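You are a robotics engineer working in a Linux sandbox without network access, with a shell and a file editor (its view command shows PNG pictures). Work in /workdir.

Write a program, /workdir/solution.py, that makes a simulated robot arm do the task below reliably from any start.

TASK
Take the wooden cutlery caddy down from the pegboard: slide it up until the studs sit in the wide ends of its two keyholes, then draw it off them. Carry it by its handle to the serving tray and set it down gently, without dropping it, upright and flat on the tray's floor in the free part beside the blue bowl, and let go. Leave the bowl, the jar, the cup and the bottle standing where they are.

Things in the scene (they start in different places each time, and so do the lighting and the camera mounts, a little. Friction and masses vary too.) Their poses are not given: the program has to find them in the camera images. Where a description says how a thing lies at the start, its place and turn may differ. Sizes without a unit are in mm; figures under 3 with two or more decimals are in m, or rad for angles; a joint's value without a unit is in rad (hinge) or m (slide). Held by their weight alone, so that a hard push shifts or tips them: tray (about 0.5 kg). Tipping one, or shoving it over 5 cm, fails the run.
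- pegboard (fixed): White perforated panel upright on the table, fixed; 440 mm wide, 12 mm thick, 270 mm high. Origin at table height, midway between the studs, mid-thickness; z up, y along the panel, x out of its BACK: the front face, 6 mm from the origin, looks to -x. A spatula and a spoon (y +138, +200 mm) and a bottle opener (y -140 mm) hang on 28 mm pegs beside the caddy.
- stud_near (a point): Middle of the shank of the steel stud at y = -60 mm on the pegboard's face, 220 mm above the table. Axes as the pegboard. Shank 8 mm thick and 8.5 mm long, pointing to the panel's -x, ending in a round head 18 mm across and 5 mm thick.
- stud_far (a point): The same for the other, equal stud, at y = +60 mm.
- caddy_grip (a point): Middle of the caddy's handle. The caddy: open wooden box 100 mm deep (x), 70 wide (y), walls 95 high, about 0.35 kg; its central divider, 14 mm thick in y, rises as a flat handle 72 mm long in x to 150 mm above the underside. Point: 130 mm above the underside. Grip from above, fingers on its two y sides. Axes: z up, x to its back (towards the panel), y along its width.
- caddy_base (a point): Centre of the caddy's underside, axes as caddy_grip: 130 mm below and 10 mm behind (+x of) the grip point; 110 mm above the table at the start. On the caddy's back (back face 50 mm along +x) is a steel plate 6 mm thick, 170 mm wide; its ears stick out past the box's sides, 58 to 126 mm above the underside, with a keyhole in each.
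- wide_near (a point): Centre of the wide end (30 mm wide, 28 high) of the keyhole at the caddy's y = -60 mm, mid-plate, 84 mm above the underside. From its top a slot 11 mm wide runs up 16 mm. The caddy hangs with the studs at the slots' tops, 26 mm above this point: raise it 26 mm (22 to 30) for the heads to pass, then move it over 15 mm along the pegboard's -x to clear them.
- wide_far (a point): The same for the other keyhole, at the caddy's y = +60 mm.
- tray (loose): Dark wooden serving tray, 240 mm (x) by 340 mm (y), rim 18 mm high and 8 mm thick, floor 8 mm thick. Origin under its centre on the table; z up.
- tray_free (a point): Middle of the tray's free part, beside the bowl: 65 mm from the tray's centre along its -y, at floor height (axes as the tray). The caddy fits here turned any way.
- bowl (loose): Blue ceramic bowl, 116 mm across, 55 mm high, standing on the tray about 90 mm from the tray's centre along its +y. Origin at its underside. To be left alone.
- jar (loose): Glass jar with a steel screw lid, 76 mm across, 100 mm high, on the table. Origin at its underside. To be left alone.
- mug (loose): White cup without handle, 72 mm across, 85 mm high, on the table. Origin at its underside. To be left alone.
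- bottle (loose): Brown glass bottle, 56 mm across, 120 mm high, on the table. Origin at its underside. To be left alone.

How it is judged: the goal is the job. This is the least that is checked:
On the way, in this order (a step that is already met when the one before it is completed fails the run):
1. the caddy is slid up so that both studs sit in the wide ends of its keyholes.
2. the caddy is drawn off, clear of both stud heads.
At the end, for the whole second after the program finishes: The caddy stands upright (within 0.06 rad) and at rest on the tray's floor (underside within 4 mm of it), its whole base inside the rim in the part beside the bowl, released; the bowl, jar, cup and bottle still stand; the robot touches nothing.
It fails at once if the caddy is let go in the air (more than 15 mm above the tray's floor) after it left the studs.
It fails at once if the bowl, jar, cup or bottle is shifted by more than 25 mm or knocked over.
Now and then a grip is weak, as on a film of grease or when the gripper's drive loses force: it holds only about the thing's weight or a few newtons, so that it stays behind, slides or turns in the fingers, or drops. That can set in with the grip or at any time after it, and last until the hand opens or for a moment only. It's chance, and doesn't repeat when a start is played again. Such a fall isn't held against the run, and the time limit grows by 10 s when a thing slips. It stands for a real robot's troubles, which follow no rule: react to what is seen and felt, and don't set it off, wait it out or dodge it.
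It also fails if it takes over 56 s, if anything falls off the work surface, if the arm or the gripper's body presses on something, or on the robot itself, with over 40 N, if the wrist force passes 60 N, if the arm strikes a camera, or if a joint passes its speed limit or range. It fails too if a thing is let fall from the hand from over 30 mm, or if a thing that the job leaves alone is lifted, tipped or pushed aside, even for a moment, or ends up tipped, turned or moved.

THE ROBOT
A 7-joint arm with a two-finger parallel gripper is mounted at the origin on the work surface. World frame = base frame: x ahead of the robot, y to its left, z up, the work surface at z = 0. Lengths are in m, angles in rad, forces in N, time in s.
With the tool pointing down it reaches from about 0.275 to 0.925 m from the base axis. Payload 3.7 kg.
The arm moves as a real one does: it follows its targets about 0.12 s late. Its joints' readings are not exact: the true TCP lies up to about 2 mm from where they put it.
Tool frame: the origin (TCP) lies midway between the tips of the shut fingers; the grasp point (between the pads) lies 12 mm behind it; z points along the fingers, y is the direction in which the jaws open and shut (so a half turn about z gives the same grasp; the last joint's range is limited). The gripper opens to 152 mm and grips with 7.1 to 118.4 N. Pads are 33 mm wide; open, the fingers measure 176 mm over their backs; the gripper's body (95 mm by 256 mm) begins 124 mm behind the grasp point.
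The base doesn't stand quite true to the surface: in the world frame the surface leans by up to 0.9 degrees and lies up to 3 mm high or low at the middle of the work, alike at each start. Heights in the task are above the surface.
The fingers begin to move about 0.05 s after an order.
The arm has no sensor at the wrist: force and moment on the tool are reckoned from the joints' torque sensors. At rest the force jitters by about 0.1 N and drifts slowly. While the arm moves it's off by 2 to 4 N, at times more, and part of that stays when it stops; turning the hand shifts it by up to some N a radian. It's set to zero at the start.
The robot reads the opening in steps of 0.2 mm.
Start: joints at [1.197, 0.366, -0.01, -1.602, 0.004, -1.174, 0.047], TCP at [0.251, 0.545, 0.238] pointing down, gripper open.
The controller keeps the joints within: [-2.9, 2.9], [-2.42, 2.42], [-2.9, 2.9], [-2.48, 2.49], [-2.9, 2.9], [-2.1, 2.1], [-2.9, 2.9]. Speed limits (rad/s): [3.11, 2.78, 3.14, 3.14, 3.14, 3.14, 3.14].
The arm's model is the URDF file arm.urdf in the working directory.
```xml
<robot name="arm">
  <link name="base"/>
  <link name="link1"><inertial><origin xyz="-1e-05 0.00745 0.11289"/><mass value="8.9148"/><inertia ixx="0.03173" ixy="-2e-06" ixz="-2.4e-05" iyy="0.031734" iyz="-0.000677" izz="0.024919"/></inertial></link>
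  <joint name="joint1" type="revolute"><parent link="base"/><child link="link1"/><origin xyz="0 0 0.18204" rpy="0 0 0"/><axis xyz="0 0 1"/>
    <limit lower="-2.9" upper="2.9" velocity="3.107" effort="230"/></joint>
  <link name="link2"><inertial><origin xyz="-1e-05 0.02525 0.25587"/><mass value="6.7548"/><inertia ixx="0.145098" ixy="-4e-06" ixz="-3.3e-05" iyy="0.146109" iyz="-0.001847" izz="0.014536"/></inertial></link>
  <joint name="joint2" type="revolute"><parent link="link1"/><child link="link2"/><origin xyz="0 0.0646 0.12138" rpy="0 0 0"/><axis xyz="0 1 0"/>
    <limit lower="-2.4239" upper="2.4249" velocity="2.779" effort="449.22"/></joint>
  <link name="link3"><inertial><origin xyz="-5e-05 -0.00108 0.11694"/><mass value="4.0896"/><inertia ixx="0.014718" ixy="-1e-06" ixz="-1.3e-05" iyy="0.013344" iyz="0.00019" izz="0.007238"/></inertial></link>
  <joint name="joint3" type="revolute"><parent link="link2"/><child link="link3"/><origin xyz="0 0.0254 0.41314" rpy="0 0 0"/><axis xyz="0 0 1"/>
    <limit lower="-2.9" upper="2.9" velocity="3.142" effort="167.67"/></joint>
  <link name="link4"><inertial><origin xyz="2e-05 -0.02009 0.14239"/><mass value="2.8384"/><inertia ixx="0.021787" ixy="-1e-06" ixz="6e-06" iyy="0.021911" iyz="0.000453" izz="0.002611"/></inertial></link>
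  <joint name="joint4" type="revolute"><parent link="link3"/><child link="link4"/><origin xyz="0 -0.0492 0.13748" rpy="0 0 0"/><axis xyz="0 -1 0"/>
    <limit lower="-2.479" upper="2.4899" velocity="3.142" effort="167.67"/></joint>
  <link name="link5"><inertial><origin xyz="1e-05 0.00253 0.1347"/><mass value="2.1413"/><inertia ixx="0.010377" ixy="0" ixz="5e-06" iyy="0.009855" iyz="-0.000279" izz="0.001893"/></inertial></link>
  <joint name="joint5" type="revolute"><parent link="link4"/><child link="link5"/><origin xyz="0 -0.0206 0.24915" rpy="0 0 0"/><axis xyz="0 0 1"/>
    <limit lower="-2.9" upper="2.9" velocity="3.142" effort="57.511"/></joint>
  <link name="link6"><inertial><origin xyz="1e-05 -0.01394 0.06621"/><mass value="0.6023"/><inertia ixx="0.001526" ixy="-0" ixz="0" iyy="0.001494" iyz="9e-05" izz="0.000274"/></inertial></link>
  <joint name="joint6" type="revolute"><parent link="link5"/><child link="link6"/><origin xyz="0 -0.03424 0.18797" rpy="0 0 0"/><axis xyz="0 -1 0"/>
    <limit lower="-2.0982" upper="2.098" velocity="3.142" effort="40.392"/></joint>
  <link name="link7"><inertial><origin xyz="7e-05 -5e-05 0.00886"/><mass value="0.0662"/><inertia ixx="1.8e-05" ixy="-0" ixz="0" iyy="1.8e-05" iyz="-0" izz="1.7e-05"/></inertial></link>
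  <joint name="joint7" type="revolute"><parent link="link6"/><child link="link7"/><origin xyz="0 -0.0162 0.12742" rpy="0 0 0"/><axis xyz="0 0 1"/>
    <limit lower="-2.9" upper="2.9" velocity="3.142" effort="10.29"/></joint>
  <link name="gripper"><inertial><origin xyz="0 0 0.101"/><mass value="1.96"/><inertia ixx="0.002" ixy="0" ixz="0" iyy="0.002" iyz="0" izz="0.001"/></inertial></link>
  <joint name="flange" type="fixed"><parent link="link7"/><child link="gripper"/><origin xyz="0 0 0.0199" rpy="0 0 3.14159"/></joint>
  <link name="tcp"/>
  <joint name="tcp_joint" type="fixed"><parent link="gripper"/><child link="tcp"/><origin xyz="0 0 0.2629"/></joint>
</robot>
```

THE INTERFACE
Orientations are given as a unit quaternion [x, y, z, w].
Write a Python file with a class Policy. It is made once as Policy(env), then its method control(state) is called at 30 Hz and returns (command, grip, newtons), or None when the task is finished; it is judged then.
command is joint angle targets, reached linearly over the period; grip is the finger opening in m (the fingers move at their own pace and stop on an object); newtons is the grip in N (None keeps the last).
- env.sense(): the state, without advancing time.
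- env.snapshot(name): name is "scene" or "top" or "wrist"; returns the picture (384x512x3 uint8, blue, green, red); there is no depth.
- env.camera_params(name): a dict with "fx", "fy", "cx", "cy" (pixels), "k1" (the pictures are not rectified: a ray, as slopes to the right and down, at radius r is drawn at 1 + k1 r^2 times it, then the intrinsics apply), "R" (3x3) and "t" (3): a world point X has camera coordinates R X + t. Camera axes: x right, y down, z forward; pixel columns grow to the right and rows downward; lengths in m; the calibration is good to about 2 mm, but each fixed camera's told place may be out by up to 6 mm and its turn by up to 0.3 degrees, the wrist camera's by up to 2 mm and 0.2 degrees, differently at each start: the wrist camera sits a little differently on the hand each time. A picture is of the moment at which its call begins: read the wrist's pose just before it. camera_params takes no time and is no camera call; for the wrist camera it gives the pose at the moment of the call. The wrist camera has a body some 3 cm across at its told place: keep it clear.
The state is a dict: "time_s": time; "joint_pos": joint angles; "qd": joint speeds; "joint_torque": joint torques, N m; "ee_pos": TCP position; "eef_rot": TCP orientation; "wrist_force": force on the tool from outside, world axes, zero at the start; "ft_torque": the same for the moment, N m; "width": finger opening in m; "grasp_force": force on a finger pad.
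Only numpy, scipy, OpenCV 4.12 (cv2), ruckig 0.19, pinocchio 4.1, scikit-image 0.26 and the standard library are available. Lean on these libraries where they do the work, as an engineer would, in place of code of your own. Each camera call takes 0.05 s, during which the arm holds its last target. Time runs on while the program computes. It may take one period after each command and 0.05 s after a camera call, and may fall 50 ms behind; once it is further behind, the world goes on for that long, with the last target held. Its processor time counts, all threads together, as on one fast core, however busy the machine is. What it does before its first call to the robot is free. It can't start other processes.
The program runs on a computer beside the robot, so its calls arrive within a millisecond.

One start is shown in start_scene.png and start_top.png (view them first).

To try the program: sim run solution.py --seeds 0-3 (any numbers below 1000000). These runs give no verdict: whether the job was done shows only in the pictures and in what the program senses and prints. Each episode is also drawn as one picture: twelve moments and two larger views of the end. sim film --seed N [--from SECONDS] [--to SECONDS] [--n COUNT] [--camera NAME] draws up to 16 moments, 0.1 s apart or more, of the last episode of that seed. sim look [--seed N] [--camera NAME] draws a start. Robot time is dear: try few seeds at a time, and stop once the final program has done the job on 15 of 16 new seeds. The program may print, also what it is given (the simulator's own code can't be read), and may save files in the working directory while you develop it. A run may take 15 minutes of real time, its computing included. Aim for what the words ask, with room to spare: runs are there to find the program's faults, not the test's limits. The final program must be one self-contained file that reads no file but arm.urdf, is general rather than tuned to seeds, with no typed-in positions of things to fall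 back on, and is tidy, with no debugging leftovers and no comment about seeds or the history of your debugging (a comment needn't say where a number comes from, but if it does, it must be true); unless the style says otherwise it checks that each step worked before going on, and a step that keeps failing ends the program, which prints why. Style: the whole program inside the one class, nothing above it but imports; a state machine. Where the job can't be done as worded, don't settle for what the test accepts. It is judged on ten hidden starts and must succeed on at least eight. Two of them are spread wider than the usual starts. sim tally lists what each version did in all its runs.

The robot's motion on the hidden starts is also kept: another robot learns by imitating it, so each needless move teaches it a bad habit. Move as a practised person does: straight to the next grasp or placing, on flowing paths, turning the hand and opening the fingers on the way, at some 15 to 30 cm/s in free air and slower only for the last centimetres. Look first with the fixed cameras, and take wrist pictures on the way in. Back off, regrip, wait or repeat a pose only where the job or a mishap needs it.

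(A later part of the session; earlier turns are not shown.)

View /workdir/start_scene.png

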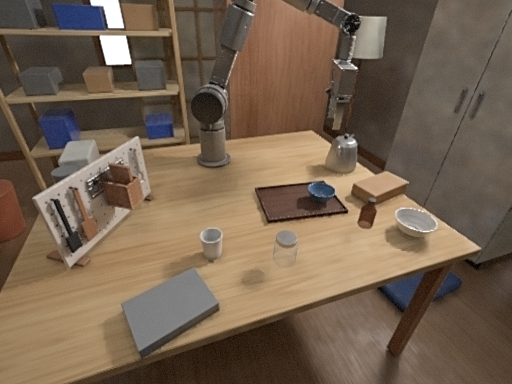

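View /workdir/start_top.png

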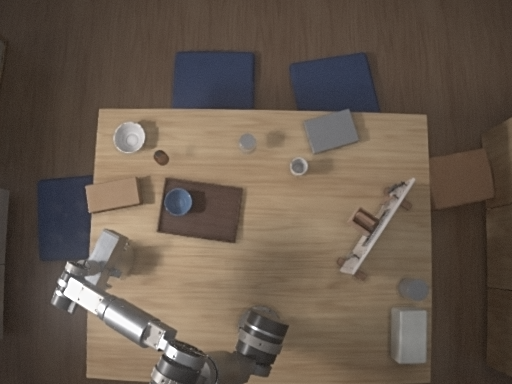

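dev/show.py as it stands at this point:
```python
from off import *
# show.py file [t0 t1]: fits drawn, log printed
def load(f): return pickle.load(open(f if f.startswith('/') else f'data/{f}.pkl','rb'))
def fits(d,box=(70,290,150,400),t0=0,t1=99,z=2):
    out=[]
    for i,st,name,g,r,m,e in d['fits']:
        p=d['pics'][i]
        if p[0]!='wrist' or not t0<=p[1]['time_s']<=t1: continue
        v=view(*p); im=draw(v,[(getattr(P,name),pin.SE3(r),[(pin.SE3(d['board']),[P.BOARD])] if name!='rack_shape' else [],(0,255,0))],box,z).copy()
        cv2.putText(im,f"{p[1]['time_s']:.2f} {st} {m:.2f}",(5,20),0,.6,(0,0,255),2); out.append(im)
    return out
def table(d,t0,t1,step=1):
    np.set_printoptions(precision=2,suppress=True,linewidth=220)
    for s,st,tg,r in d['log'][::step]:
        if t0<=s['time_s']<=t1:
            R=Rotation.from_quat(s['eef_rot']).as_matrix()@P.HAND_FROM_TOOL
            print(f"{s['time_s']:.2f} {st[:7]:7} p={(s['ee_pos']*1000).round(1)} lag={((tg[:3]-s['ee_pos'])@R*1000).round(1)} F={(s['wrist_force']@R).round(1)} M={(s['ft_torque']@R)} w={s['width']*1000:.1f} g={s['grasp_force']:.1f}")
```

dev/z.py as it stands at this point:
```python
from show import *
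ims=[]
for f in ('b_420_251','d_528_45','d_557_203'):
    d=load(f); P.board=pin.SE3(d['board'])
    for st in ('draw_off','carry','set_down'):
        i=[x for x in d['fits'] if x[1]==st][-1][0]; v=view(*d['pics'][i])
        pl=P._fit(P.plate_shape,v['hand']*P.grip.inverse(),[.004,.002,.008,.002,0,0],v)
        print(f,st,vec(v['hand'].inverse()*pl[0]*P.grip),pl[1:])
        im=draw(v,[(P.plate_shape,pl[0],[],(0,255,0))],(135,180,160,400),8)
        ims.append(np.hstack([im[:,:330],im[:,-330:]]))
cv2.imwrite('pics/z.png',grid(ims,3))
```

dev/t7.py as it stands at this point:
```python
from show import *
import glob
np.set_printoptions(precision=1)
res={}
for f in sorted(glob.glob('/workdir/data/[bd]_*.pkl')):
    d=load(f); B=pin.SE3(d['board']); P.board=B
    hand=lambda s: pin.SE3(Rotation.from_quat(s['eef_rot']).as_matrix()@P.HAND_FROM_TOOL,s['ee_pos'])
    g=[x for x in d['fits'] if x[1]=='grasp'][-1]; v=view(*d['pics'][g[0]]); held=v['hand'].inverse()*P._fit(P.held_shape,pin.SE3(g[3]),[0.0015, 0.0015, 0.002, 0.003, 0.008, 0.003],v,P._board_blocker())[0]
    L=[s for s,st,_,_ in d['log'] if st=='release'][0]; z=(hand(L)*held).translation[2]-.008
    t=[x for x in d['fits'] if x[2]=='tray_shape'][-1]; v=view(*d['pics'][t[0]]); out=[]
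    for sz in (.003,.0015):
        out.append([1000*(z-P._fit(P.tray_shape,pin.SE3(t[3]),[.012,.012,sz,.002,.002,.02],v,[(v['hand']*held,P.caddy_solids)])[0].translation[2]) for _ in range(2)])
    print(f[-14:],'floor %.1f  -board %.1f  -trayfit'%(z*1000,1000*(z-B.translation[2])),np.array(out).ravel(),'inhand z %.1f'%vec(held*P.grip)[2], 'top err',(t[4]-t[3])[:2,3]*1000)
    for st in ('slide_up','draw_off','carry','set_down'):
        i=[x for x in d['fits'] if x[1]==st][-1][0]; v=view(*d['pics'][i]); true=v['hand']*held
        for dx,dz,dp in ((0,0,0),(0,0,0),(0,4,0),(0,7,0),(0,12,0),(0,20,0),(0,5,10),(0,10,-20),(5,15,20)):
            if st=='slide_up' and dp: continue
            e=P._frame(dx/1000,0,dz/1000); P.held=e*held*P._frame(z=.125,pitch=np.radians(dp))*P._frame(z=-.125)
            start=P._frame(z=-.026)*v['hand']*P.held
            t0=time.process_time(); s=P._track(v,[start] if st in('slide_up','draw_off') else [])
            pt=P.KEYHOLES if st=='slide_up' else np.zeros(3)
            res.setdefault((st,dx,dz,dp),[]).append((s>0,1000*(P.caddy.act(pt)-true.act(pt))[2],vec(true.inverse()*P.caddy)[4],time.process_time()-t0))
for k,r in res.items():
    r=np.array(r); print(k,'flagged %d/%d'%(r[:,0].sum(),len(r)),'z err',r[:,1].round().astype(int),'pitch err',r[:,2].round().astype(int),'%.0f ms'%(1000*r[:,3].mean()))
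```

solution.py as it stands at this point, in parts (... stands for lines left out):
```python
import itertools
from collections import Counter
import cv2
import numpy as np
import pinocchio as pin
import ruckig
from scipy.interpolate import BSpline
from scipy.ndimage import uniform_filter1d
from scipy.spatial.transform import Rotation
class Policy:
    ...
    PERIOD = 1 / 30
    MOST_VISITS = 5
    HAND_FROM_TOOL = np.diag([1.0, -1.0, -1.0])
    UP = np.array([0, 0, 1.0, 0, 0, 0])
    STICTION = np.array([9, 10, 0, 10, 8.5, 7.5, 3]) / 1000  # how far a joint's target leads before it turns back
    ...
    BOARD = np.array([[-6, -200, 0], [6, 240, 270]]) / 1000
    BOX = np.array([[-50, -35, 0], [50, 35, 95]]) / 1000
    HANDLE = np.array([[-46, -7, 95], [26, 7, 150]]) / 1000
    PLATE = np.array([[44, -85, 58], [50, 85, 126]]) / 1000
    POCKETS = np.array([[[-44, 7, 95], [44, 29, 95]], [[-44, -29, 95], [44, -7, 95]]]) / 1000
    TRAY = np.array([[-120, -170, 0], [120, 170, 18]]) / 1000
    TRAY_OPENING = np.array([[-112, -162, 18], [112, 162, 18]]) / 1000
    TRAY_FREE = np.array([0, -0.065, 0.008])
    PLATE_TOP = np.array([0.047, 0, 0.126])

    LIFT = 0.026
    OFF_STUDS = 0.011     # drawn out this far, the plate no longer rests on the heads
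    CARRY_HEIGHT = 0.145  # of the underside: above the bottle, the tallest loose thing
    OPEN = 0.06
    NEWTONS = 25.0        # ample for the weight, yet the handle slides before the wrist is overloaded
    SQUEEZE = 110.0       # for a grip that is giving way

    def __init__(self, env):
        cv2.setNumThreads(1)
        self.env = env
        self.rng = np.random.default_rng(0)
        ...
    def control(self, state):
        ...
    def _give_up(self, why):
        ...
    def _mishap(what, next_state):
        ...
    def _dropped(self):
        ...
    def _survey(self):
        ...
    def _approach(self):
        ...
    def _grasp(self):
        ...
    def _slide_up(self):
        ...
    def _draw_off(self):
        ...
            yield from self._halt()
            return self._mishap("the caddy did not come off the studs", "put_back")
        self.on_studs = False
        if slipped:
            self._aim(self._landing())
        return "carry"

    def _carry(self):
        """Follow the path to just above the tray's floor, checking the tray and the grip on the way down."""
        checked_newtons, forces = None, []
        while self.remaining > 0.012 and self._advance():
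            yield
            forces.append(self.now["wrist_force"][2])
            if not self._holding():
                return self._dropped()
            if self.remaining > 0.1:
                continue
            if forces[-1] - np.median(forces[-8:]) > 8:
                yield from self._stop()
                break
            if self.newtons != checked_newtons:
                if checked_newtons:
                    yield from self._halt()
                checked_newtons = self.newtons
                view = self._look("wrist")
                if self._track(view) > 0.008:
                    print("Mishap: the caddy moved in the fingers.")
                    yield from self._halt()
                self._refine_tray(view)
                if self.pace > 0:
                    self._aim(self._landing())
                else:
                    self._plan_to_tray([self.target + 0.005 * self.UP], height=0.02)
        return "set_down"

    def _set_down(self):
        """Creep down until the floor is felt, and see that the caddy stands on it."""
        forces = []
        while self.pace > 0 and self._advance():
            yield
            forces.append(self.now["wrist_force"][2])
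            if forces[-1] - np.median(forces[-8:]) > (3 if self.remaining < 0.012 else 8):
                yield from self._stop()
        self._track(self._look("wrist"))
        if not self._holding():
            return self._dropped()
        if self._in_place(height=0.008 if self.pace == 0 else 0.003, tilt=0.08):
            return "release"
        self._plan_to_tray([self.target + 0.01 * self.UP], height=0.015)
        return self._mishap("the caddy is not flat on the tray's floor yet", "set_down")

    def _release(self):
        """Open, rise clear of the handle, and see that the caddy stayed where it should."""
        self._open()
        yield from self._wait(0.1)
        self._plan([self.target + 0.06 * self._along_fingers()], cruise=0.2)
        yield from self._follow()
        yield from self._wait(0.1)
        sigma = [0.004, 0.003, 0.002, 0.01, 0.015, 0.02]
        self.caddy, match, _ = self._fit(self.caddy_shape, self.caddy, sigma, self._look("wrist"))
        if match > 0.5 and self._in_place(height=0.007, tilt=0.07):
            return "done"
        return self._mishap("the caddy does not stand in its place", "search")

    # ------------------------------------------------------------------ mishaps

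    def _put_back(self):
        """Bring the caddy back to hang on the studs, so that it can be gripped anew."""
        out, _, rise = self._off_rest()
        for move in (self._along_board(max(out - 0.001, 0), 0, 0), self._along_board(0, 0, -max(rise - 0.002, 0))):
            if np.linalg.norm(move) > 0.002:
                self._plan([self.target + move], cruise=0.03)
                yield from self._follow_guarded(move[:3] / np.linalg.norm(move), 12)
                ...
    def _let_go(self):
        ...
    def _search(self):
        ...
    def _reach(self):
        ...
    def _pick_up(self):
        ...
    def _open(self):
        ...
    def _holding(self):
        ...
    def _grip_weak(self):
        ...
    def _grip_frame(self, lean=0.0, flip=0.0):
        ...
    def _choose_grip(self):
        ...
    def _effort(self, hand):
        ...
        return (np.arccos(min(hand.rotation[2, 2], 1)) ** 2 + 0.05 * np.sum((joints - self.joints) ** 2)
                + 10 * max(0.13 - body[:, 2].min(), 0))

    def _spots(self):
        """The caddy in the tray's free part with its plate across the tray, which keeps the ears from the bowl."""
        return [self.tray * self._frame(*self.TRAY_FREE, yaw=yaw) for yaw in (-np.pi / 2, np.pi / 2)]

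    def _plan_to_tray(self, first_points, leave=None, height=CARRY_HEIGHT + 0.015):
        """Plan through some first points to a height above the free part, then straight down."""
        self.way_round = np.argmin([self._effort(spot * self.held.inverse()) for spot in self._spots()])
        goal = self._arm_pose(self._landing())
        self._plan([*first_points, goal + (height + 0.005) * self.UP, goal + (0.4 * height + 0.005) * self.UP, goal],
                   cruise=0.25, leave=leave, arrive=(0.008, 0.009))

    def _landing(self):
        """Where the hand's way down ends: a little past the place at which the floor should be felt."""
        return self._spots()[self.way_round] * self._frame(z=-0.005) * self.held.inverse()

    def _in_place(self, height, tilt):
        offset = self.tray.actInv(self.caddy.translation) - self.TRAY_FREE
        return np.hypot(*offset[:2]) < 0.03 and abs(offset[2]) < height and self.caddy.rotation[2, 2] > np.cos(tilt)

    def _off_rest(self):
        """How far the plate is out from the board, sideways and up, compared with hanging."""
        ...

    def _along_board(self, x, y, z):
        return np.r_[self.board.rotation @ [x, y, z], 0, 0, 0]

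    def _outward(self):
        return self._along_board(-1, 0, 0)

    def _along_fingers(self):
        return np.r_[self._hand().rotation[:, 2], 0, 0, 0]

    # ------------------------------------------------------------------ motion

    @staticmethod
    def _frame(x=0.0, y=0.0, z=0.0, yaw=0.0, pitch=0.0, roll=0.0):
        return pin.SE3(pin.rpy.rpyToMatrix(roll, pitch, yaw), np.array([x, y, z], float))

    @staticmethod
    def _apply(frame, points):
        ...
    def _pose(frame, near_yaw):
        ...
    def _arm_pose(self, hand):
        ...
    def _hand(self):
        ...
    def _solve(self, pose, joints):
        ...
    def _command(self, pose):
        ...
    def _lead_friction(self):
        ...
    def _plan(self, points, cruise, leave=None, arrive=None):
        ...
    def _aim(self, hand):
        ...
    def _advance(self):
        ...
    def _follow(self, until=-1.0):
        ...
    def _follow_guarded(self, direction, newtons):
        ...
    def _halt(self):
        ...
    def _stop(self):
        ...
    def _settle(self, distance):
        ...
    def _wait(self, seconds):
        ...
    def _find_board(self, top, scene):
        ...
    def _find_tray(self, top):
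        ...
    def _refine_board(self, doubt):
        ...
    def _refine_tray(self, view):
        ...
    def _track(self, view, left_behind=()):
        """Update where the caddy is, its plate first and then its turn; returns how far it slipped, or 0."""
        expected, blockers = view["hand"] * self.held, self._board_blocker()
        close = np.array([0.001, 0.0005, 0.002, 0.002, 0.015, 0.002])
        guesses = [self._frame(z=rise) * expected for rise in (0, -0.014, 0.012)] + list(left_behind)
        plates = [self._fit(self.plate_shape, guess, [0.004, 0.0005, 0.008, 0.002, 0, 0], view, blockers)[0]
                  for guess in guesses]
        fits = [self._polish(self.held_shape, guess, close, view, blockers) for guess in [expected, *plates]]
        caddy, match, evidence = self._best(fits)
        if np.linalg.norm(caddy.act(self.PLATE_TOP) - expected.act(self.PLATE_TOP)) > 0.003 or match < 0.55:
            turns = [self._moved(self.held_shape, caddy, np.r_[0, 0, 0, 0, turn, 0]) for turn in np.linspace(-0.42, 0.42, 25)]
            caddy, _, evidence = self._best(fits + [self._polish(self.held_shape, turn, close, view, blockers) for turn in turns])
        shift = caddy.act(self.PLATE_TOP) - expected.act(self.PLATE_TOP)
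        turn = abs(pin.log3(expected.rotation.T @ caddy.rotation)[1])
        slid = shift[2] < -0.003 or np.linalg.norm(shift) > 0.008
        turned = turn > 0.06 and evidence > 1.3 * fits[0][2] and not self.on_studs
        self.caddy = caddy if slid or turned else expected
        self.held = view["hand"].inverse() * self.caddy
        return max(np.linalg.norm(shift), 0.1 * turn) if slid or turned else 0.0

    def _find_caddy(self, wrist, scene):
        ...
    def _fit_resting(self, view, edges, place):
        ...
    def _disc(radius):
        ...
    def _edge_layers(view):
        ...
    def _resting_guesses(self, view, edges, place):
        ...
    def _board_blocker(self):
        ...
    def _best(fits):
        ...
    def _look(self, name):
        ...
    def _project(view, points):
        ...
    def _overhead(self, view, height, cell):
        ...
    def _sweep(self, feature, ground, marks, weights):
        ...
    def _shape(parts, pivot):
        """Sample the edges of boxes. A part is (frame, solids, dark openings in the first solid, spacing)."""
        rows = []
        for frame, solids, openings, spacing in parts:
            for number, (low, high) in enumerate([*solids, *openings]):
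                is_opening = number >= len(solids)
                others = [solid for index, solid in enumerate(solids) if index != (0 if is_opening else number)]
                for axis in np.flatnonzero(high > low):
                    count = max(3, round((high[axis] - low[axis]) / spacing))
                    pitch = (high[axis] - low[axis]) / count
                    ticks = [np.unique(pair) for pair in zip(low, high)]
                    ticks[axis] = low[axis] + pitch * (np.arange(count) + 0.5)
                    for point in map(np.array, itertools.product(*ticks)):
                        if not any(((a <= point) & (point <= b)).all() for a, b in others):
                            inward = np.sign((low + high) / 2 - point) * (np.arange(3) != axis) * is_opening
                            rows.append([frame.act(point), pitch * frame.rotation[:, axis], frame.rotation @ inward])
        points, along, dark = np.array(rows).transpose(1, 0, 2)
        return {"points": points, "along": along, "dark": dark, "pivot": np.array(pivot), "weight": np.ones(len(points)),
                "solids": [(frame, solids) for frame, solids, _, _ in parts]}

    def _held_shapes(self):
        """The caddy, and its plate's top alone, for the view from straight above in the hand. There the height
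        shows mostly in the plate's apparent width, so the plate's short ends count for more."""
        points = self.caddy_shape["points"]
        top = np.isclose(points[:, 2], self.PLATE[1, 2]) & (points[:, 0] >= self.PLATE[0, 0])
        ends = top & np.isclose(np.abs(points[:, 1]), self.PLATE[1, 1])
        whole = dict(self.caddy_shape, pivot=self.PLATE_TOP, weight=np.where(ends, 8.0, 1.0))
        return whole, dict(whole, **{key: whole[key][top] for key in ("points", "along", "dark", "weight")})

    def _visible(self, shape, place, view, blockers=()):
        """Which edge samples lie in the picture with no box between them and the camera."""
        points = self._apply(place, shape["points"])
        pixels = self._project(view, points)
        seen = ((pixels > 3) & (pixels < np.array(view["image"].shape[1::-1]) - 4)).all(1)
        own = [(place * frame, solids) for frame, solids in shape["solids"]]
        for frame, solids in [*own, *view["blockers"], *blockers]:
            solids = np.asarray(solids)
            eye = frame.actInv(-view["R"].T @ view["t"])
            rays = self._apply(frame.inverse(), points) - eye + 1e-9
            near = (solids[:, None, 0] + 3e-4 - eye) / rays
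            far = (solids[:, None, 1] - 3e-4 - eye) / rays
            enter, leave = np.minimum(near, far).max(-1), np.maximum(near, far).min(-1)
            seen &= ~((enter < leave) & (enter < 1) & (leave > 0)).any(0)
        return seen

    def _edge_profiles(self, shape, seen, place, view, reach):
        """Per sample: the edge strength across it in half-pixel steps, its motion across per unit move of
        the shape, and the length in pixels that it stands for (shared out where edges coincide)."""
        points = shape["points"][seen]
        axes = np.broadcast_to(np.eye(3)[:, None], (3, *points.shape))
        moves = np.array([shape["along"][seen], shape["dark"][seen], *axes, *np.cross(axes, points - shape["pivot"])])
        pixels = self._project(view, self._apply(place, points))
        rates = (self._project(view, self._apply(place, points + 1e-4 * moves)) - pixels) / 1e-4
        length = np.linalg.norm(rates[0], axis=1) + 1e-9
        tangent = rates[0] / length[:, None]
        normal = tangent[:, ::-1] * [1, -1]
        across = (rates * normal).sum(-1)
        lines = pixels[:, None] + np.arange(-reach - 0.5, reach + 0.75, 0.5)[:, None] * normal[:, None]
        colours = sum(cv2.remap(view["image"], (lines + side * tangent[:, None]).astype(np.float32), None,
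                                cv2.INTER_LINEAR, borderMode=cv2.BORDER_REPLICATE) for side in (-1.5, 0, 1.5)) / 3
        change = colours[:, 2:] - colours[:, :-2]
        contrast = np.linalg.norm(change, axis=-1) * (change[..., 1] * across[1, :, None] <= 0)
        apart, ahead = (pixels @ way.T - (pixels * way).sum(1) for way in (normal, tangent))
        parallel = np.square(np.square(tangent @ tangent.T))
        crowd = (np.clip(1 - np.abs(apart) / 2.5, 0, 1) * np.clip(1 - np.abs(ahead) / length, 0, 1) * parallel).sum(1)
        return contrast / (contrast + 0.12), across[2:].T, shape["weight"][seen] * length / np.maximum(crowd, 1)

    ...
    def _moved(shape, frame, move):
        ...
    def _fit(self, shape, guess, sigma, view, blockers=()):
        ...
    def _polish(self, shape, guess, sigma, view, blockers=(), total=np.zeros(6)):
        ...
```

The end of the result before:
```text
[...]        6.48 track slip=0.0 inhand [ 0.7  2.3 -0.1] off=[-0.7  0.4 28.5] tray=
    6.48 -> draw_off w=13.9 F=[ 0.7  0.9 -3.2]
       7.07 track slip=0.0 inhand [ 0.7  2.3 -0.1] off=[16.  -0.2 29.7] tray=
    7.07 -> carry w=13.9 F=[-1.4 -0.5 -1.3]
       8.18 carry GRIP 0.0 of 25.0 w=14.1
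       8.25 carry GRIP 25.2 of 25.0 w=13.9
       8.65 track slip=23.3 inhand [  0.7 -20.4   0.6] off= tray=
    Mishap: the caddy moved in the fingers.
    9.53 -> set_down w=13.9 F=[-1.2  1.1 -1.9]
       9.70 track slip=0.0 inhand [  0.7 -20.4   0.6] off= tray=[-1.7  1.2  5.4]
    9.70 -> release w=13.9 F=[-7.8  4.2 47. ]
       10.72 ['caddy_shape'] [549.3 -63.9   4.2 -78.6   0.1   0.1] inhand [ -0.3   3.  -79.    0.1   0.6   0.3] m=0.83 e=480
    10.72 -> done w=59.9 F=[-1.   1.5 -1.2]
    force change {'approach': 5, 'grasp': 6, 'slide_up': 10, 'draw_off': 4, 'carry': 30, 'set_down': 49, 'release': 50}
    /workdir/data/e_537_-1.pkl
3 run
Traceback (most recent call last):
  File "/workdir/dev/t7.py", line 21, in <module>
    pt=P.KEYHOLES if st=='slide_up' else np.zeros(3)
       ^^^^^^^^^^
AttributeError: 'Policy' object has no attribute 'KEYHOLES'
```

```bash
cd /workdir; cat > dev/z.py <<'E'
from show import *
d=load('e_585_195'); w=[p for p in d['pics'] if p[0]=='wrist']
cv2.imwrite('pics/z.png',grid([cv2.resize(p[3][50:270,140:420],None,fx=2.3,fy=2.3) for p in w if 8<p[1]['time_s']<10],3))
for x in d['fits']:
    if x[1] in('carry','set_down') and x[2]!='held_shape' and d['pics'][x[0]][1]['time_s']<9.5: print(x[1],x[2],vec(pin.SE3(x[3])),vec(pin.SE3(x[4])),x[5:])
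table(d,8.3,9.9,2)
E
python dev/z.py
```

View /workdir/pics/z.png

```text
carry plate_shape [578.   97.9 114.1 -98.4  -0.5   0.1] [578.4  98.4  89.2 -98.4  -0.5   0.1] (np.float64(0.8662012125540096), np.float64(225.90726665346776))
carry plate_shape [578.   97.9 100.1 -98.4  -0.5   0.1] [578.4  98.5  89.  -98.4  -0.5   0.1] (np.float64(0.9472633613672857), np.float64(261.2809066853412))
carry plate_shape [578.   97.9 126.1 -98.4  -0.5   0.1] [577.4  92.6 140.4 -98.4  -0.5   0.1] (np.float64(0.5292544176559564), np.float64(142.11657214112773))
carry tray_shape [586.6 189.8  -5.8  -4.9   0.    0. ] [585.5 195.3  -3.8  -4.6   0.   -0. ] (np.float64(0.8961591391873834), np.float64(331.65184004881604))
set_down plate_shape [579.7 133.4  12.1 -94.7   0.2  -0.1] [579.7 133.9  24.9 -94.7   0.2  -0.1] (np.float64(0.918813031689288), np.float64(286.145413256547))
set_down plate_shape [579.7 133.4  -1.9 -94.7   0.2  -0.1] [579.7 133.9  24.6 -94.7   0.2  -0.1] (np.float64(0.935088134991588), np.float64(290.94532251102964))
set_down plate_shape [579.7 133.4  24.1 -94.7   0.2  -0.1] [579.7 133.8  24.9 -94.7   0.2  -0.1] (np.float64(0.9350909754418434), np.float64(291.64826155520547))
8.35 carry   p=[575.1  93.6 229.7] lag=[-23.1   0.3 -27. ] F=[ 4.4 -9.3 -2.6] M=[ 0.13  0.2  -0.95] w=13.9 g=25.0
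8.47 carry   p=[582.8 111.4 213.9] lag=[ -8.2  -4.2 -23.1] F=[ 1.8 -5.9 -3.4] M=[ 0.74  0.4  -0.8 ] w=13.8 g=25.0
8.53 carry   p=[582.8 116.1 204.5] lag=[ -5.4  -3.4 -21.2] F=[ 2.8 -6.7 -2.5] M=[ 0.37  0.23 -0.77] w=13.8 g=25.0
8.60 carry   p=[582.  119.1 194.8] lag=[ -3.2  -2.2 -14.4] F=[ 4.  -7.2 -3.5] M=[ 0.51  0.07 -0.77] w=13.8 g=25.0
8.67 carry   p=[581.1 120.7 186.8] lag=[-1.7 -1.  -6.4] F=[ 2.1 -7.7 -3.9] M=[ 0.56  0.1  -0.56] w=13.8 g=25.0
8.73 carry   p=[580.3 121.3 182.3] lag=[-1.2 -0.2 -1.4] F=[ 2.5 -7.2 -4.6] M=[ 0.33  0.06 -0.57] w=13.8 g=25.0
8.80 carry   p=[580.3 121.4 181. ] lag=[-1.7 -0.3  0. ] F=[ 3.  -7.3 -3.9] M=[ 0.33  0.06 -0.62] w=13.8 g=25.0
8.87 carry   p=[580.6 121.5 181. ] lag=[-2.8 -0.7 -2.6] F=[ 3.4 -7.4 -3.5] M=[ 0.3  -0.03 -0.62] w=13.8 g=25.0
8.93 carry   p=[581.  122.5 181. ] lag=[-3.5 -1.3 -7.6] F=[ 3.3 -7.1 -2.6] M=[ 0.32  0.05 -0.65] w=13.8 g=25.0
9.00 carry   p=[581.3 124.3 179.5] lag=[ -3.8  -1.7 -13.5] F=[ 3.9 -7.4 -2.3] M=[ 0.22  0.05 -0.73] w=13.8 g=25.0
9.07 carry   p=[581.  126.8 175.1] lag=[ -3.   -1.4 -17.2] F=[ 4.2 -7.6 -1.6] M=[ 0.37  0.04 -0.8 ] w=13.8 g=25.0
9.13 carry   p=[580.3 129.4 168. ] lag=[ -1.1  -0.6 -17. ] F=[ 3.7 -8.  -2.3] M=[ 0.39  0.1  -0.8 ] w=13.8 g=25.0
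9.20 carry   p=[579.5 131.7 159.7] lag=[  0.9   0.5 -12.8] F=[ 3.4 -7.  -3.8] M=[ 0.29  0.19 -0.77] w=13.8 g=25.0
9.27 set_dow p=[578.8 132.1 152.3] lag=[ 1.2  1.2 -7.4] F=[ 3.  -7.4 -4.3] M=[ 0.36  0.04 -0.65] w=13.8 g=25.0
9.33 set_dow p=[579.5 133.1 148.7] lag=[ 0.9 -0.7  1.2] F=[ -6.6 -11.7  37.3] M=[-0.81  2.54 -0.88] w=13.8 g=25.0
9.45 set_dow p=[579.7 133.5 148.3] lag=[ 1.3 -0.9  2.4] F=[ -1.1 -10.8  25.2] M=[-0.34  1.06 -0.89] w=13.8 g=25.0
9.52 set_dow p=[579.7 133.5 148.3] lag=[ 1.3 -0.9  4.1] F=[ -1.  -11.   25.1] M=[-0.35  1.07 -0.89] w=13.8 g=25.0
9.58 set_dow p=[579.7 133.5 148.3] lag=[ 1.6 -0.7  5.3] F=[  0.2 -10.4  24.8] M=[-0.27  0.92 -0.89] w=13.8 g=25.0
9.65 set_dow p=[579.1 133.4 148.4] lag=[1.9 0.  3. ] F=[ 1.4 -7.4 12.5] M=[ 0.83  0.77 -0.76] w=13.8 g=25.0
9.72 set_dow p=[577.8 132.1 148.7] lag=[ 1.1  1.5 -3. ] F=[ 4.  -8.  -1.4] M=[ 0.1   0.09 -0.7 ] w=13.8 g=25.0
9.78 set_dow p=[576.9 130.6 147.5] lag=[-0.2  2.7 -9.5] F=[ 3.9 -7.6 -0.8] M=[ 0.28  0.08 -0.62] w=13.8 g=25.0
9.85 set_dow p=[577.  130.3 144.6] lag=[ 0.1 -0.   1.4] F=[  7.9 -14.4  47.2] M=[-1.43 -1.12 -0.85] w=13.8 g=25.0
```

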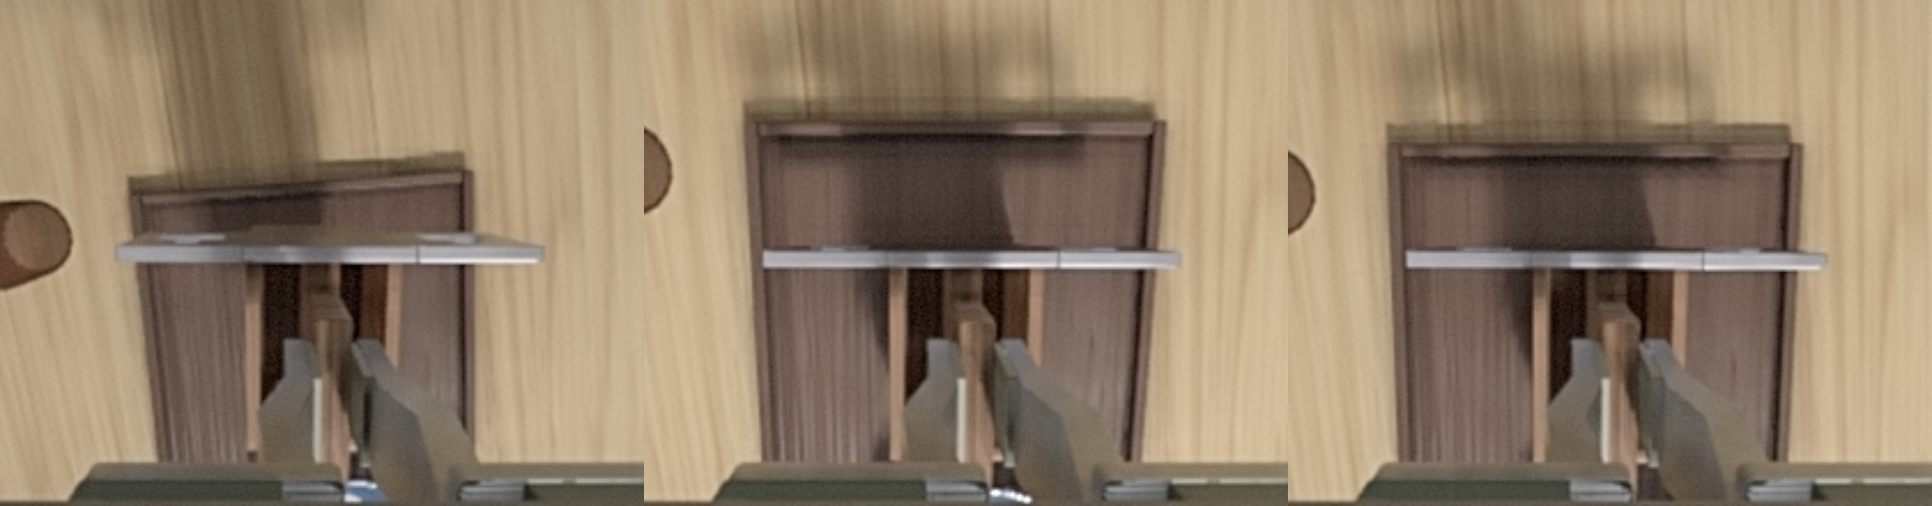

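```bash
cd /workdir; python - <<'E'
s=open('solution.py').read()
def rep(a,b):
    global s
    assert s.count(a)==1,(s.count(a),a)
    s=s.replace(a,b)
def span(a,b,new):
    global s
    i=s.index(a); j=s.index(b,i) if b else len(s); s=s[:i]+new+s[j:]
span("    def _carry(","    # ------------------------------------------------------------------ mishaps",'''    def _carry(self):
        """Follow the path to just above the tray's floor, checking the tray and the grip on the way down."""
        checked_newtons, forces = None, []
        while self.remaining > self.OVERTRAVEL + 0.007 and self._advance():
            yield
            forces.append(self.now["wrist_force"][2])
            if not self._holding():
                return self._dropped()
            if self.remaining > 0.105:
                continue
            if forces[-1] - np.median(forces[-8:]) > 8:
                yield from self._stop()
                break
            if self.newtons != checked_newtons:
                if checked_newtons:
                    yield from self._halt()
                checked_newtons = self.newtons
                view = self._look("wrist")
                if self._track(view) > 0.008:
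                    print("Mishap: the caddy moved in the fingers.")
                    yield from self._halt()
                self._refine_tray(view)
                if self.pace > 0:
                    self._aim(self._landing())
                else:
                    self._plan_to_tray([], height=0.03, creep=0.012)
        return "set_down"

    def _set_down(self):
        """Creep down with a light grip until the floor is felt, and see that the caddy stands on it."""
        forces = []
        while self.pace > 0 and self._advance():
            if self.newtons == self.NEWTONS and self.remaining < self.OVERTRAVEL + 0.007:
                self.newtons = self.LIGHT
            yield
            forces.append(self.now["wrist_force"][2])
            if forces[-1] - np.median(forces[-8:]) > (3 if self.remaining < self.OVERTRAVEL + 0.007 else 8):
                yield from self._stop()
        self._track(self._look("wrist"))
        if not self._holding():
            return self._dropped()
        if self._in_place(height=0.02, tilt=0.08 * self.visits["set_down"]):
            return "release"
        self.newtons = max(self.newtons, self.NEWTONS)
        self._plan_to_tray([self.target + 0.04 * self.UP], height=0.03, creep=0.012)
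        return self._mishap("the caddy is not flat on the tray's floor", "set_down")

    def _release(self):
        """Open, rise clear of the handle, and see that the caddy stays where it should."""
        self._open()
        yield from self._wait(0.1)
        self._plan([self.target + 0.06 * np.r_[self._hand().rotation[:, 2], 0, 0, 0]], cruise=0.2)
        yield from self._follow()
        yield from self._settle(0.01)
        sigma = [0.006, 0.004, 0.002, 0.01, 0.015, 0.03]
        self.caddy, match, _ = self._fit(self.caddy_shape, self._spots()[self.way_round], sigma, self._look("wrist"))
        if match > 0.5 and self._in_place(height=0.007, tilt=0.06):
            return "done"
        return self._mishap("the caddy is not seen in its place", "search")

''')
span("    def _along_fingers","    # ------------------------------------------------------------------ motion","")
span("    def _plan_to_tray","    def _in_place",'''    def _plan_to_tray(self, first_points, leave=None, height=CARRY_HEIGHT + 0.015, creep=0.004):
        """Plan through some first points to a height above the free part, then down, creeping for the last of it."""
        self.way_round = np.argmin([self._effort(spot * self.held.inverse()) for spot in self._spots()])
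        goal = self._arm_pose(self._landing())
        floor = goal + self.OVERTRAVEL * self.UP
        self._plan([*first_points, floor + height * self.UP, floor + 0.4 * height * self.UP, goal],
                   cruise=0.25, leave=leave, arrive=(0.008, self.OVERTRAVEL + creep))

    def _landing(self):
        """Where the hand's way down ends if the floor is not felt before."""
        return self._spots()[self.way_round] * self._frame(z=-self.OVERTRAVEL) * self.held.inverse()

''')
rep('''    OPEN = 0.06
''','''    OVERTRAVEL = 0.01     # how far the way down goes on past the expected floor
    OPEN = 0.06
''')
rep('''    SQUEEZE =''','''    LIGHT = 10.0          # for touching down
    SQUEEZE =''')
rep('''        fits = [self._polish(self.held_shape, guess, close, view, blockers) for guess in [expected, *plates]]
        caddy, match, evidence = self._best(fits)
''','''        fits = [self._polish(self.held_shape, guess, close, view, blockers) for guess in [expected, *plates]]
        caddy, match, _ = self._best(fits)
''')
rep('''            caddy, _, evidence = self._best(fits + [self._polish(self.held_shape, turn, close, view, blockers) for turn in turns])
''','''            fits += [self._polish(self.held_shape, turn, close, view, blockers) for turn in turns]
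        pads = np.array([0, 0, 0.125])
        caddy, _, evidence = self._best(fits[:1] + [fit for fit in fits if (fit[0].act(pads) - expected.act(pads))[2] < 0.005])
''')
span("    def _held_shapes","    def _visible",'''    def _held_shapes(self):
        """The caddy, and its plate's top alone, for the view from straight above in the hand. There the height
        shows mostly in the plate's apparent width, so its short ends, which image a little wide, count for more."""
        points = self.caddy_shape["points"].copy()
        top = np.isclose(points[:, 2], self.PLATE[1, 2]) & (points[:, 0] >= self.PLATE[0, 0])
        ends = top & np.isclose(np.abs(points[:, 1]), self.PLATE[1, 1])
        points[ends, 1] *= 1.006
        whole = dict(self.caddy_shape, points=points, pivot=self.PLATE_TOP, weight=np.where(ends, 8.0, 1.0), grey=top)
        return whole, dict(whole, **{key: whole[key][top] for key in ("points", "along", "dark", "grey", "weight")})

''')
rep('''"weight": np.ones(len(points)),
                "solids"''','''"weight": np.ones(len(points)),
                "grey": np.zeros(len(points), bool), "solids"''')
rep('''        apart, ahead =''','''        tint = cv2.erode(np.abs(colours[:, 1:-1, 2] - colours[:, 1:-1, 0]), np.ones((1, 7)))
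        contrast *= np.where(shape["grey"][seen, None], np.clip((0.3 - tint) / 0.12, 0, 1), 1)
        apart, ahead =''')
open('solution.py','w').write(s)
s=open('dev/t7.py').read().replace("P.KEYHOLES","P.PLATE_TOP").replace("[bd]_*.pkl","[bd]_*.pkl").replace("            e=P._frame(dx","            P.on_studs=st in('slide_up','draw_off'); e=P._frame(dx").replace("(5,15,20))","(5,15,20),(0,0,-15),(0,0,15))")
open('dev/t7.py','w').write(s)
E
OMP_NUM_THREADS=1 python dev/t7.py; cat > dev/z.py <<'E'
from show import *
d=load('e_585_195'); P.board=pin.SE3(d['board']); P.on_studs=False; P.held=P.grip.inverse()
for p in [p for p in d['pics'] if p[0]=='wrist' and p[1]['time_s']>8]: print(P._track(view(*p)),vec(P.held*P.grip),vec(P.caddy))
E
python dev/z.py
```

```text
/b_420_251.pkl floor -8.3  -board 0.4  -trayfit [-1.2 -1.3 -0.7 -0.7] inhand z -0.3 top err [ 1.8 -2.1]
/b_448_206.pkl floor -4.7  -board 1.8  -trayfit [0.9 1.1 1.6 1.6] inhand z 1.2 top err [-1.5  8.5]
/b_460_230.pkl floor -5.7  -board 1.6  -trayfit [-0.5 -0.5  0.3  0.2] inhand z 0.4 top err [-5.   8.3]
/b_494_109.pkl floor -7.5  -board 0.4  -trayfit [-0.3 -0.3 -0.1 -0.1] inhand z 0.2 top err [4.6 6.9]
/d_422_111.pkl floor -5.9  -board 0.2  -trayfit [-1.3 -1.4 -0.8 -0.8] inhand z 0.1 top err [4.6 1.1]
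/d_434_192.pkl floor -5.3  -board 0.7  -trayfit [-0.9 -0.8 -0.3 -0.2] inhand z 0.3 top err [ 0.9 11.2]
/d_449_226.pkl floor -5.7  -board -0.9  -trayfit [ 0.4  0.5 -0.1 -0.1] inhand z -1.2 top err [  7.5 -11.8]
a/d_513_49.pkl floor -4.7  -board 1.6  -trayfit [-0.8 -1.   0.1  0.1] inhand z 0.7 top err [ 7.6 -4.7]
a/d_528_45.pkl floor -2.1  -board 4.2  -trayfit [3.9 4.4 4.3 4.3] inhand z -0.8 top err [-1.1  7.9]
/d_538_281.pkl floor 0.4  -board 4.1  -trayfit [3.  3.  3.4 3.3] inhand z -1.9 top err [-7.4 -3.9]
/d_547_260.pkl floor -5.3  -board -2.3  -trayfit [ 0.3 -0.2 -0.7 -0.7] inhand z -3.3 top err [-6.1 -1.1]
/d_557_203.pkl floor -6.0  -board 1.1  -trayfit [-1.2 -1.4 -0.3 -0.3] inhand z 0.1 top err [ 3.4 -2.3]
('slide_up', 0, 0, 0) flagged 0/24 z err [0 0 0 0 0 0 0 0 0 0 0 0 0 0 0 0 0 0 0 0 0 0 0 0] pitch err [0 0 0 0 0 0 0 0 0 0 0 0 0 0 0 0 0 0 0 0 0 0 0 0] 25 ms
('slide_up', 0, 4, 0) flagged 11/12 z err [-1  0  0 -1  0  0  4  0 -1 -1  0  0] pitch err [ 2  0 -5  6  6  5  0 -6  2  5 -6  5] 73 ms
('slide_up', 0, 7, 0) flagged 12/12 z err [-1  0  0 -1  0  0 -1  0  0 -1  0  0] pitch err [  2   0 -12   6   6   5  -8  -6   2   5  -6   5] 78 ms
('slide_up', 0, 12, 0) flagged 12/12 z err [-1  0  0 -1  0  0 -1  0  0 -1  0  0] pitch err [ 4  0 -5  6  6  5 -8 -6  2  5 -6  5] 78 ms
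('slide_up', 0, 20, 0) flagged 12/12 z err [-1  0  0 -1  0  0 -1  0  0 -1  0  0] pitch err [ 4  0 -5  6  6  5 -8 -6  2  5 -6  5] 79 ms
('draw_off', 0, 0, 0) flagged 0/24 z err [0 0 0 0 0 0 0 0 0 0 0 0 0 0 0 0 0 0 0 0 0 0 0 0] pitch err [0 0 0 0 0 0 0 0 0 0 0 0 0 0 0 0 0 0 0 0 0 0 0 0] 29 ms
('draw_off', 0, 4, 0) flagged 11/12 z err [ 2  0  1  1  0  0  4  0  0 -1  1  0] pitch err [2 1 1 1 0 1 0 1 1 0 1 1] 79 ms
('draw_off', 0, 7, 0) flagged 12/12 z err [2 0 1 0 0 0 1 0 0 0 1 0] pitch err [2 1 1 1 0 1 0 1 1 1 1 1] 85 ms
('draw_off', 0, 12, 0) flagged 12/12 z err [ 2  0  1  1  0  0  1  0  1 -1  1  0] pitch err [2 1 1 1 0 1 0 1 1 0 1 1] 85 ms
('draw_off', 0, 20, 0) flagged 12/12 z err [2 0 1 1 0 0 1 0 1 0 1 0] pitch err [2 1 1 1 0 1 0 1 1 1 1 1] 85 ms
('draw_off', 0, 5, 10) flagged 0/12 z err [6 6 7 6 7 6 7 7 7 6 6 6] pitch err [10 10 10 10 10 10 10 10 10 10 10 10] 33 ms
('draw_off', 0, 10, -20) flagged 12/12 z err [ 2  0  1  1  0  0 26 25  1 26  1  1] pitch err [  2   1   1   1   0   1 -25 -24   1 -26   1   1] 85 ms
('draw_off', 5, 15, 20) flagged 0/12 z err [21 22 22 22 22 22 22 22 22 22 22 22] pitch err [20 20 20 20 20 20 20 20 20 20 20 20] 32 ms
('draw_off', 0, 0, -15) flagged 12/12 z err [2 0 1 1 0 0 1 0 1 3 1 1] pitch err [2 1 1 1 0 1 0 1 1 1 1 1] 84 ms
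('draw_off', 0, 0, 15) flagged 12/12 z err [ 2  0  1  1  0  0  5  0  1 -1  1  0] pitch err [2 1 1 1 0 1 7 1 1 1 1 1] 81 ms
('carry', 0, 0, 0) flagged 4/24 z err [ 0  0  0  0  0  0  0  0  0  0  0  0  0  0  0  0 -4 -4 -5 -5  0  0  0  0] pitch err [0 0 0 0 0 0 0 0 0 0 0 0 0 0 0 0 0 0 1 1 0 0 0 0] 32 ms
('carry', 0, 4, 0) flagged 11/12 z err [ 4  1  0  1  0  1  1  1 -4 -5  1  1] pitch err [0 0 0 1 0 1 0 0 0 1 1 1] 75 ms
('carry', 0, 7, 0) flagged 12/12 z err [ 3  1  0  1  0  1  1  1 -4 -5  1  1] pitch err [2 0 0 1 0 1 0 0 0 1 1 1] 80 ms
('carry', 0, 12, 0) flagged 12/12 z err [ 4  1  0  1  0  1  1  1 -4 -5  1  2] pitch err [2 0 0 1 0 1 0 0 0 1 1 1] 80 ms
('carry', 0, 20, 0) flagged 12/12 z err [ 4  1  0  1  0  1  1  1 -4 -5  1  1] pitch err [2 0 0 1 0 1 0 0 0 1 1 1] 80 ms
('carry', 0, 5, 10) flagged 6/12 z err [ 3  1  7  7  7  1  1  1  7 -5  7  7] pitch err [ 2  1 10 10 10  1  0  0 10  1 10 10] 54 ms
('carry', 0, 10, -20) flagged 12/12 z err [ 3  1 29 19  0  1  1  1 -4 -5  4  2] pitch err [  2   0 -31 -14   0   1   0   0   0   1   4   1] 84 ms
('carry', 5, 15, 20) flagged 6/12 z err [ 3  1 22  1 22 22 22  1 -4 -5 22 22] pitch err [ 2  0 20  1 20 20 20  0  0  1 20 20] 49 ms
('carry', 0, 0, -15) flagged 12/12 z err [ 3  0  0  1  0  1  1  1 -4 -5  1  2] pitch err [2 0 1 1 0 1 0 0 1 1 1 1] 82 ms
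('carry', 0, 0, 15) flagged 12/12 z err [ 3  1  0  1  0  1  1  1 -4 -5  1  1] pitch err [2 1 1 1 0 1 0 0 1 1 1 1] 75 ms
('set_down', 0, 0, 0) flagged 2/24 z err [ 0  0  0  0  0  0  0  0  0  0  0  0  0  0  0  0  0  0 -3 -3  0  0  0  0] pitch err [0 0 0 0 0 0 0 0 0 0 0 0 0 0 0 0 0 0 2 2 0 0 0 0] 37 ms
('set_down', 0, 4, 0) flagged 7/12 z err [ 4  1  4  4  1  2  1  4 -2 -3  4  1] pitch err [0 1 0 0 1 1 1 0 1 2 0 1] 60 ms
('set_down', 0, 7, 0) flagged 12/12 z err [ 5  1  2  2  1  1  1  7 -2 -3  2  1] pitch err [2 1 1 1 1 1 1 7 1 2 1 1] 80 ms
('set_down', 0, 12, 0) flagged 12/12 z err [ 5  1  2  1  1  1  2  7 -2 -3  2  1] pitch err [ 2  1  1 -1  1  1  1  7  1  2  1  1] 79 ms
('set_down', 0, 20, 0) flagged 12/12 z err [ 5  1  2  2  1  1  2  2 -2 -3  2  1] pitch err [2 1 1 1 1 1 1 1 1 2 1 1] 80 ms
('set_down', 0, 5, 10) flagged 2/12 z err [5 7 7 7 7 7 7 7 7 7 5 7] pitch err [ 2 10 10 10 10 10 10 10 10 10  4 10] 54 ms
('set_down', 0, 10, -20) flagged 12/12 z err [ 5 31 33 -7 27  2 31 -7 25 -3 22  9] pitch err [  2 -30 -32 -20 -26   1 -30 -21 -25 -20 -20   1] 82 ms
('set_down', 5, 15, 20) flagged 6/12 z err [ 5 23  2  1 23 23 23  7 23 -3  5 23] pitch err [ 2 20  1  0 20 20 20  7 20  2  4 20] 48 ms
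('set_down', 0, 0, -15) flagged 12/12 z err [ 5  2  2  5  1  1  2  2 -2 -4  2  1] pitch err [2 1 1 4 1 1 1 0 1 2 1 1] 82 ms
('set_down', 0, 0, 15) flagged 12/12 z err [ 5  1  2  2  1  1  1  2 -2 -3  2  1] pitch err [1 1 1 2 1 1 1 1 1 2 1 1] 76 ms
0.025316511902775365 [ -0.1   0.3 -25.   -0.1   0.4   0. ] [578.6  99.8  87.6 -98.5   0.1   0.2]
0.014023737179004785 [ -4.3   0.3 -24.6  -0.1   8.4   0. ] [581.4 153.4  12.2 -94.7   8.2  -0. ]
0.0 [ -4.3   0.3 -24.6  -0.1   8.4   0. ] [578.1 141.    7.  -94.8   4.2  -0. ]
0.0 [ -4.3   0.3 -24.6  -0.1   8.4   0. ] [577.6 142.4   4.8 -94.5   4.2  -0.2]
0.0 [ -4.3   0.3 -24.6  -0.1   8.4   0. ] [577.6 141.4   3.3 -94.4   3.8  -0.2]
0.0 [ -4.3   0.3 -24.6  -0.1   8.4   0. ] [577.6 140.9   2.1 -94.4   3.6  -0.2]
0.0 [ -4.3   0.3 -24.6  -0.1   8.4   0. ] [577.4 140.9   1.7 -94.4   3.6  -0.2]
```

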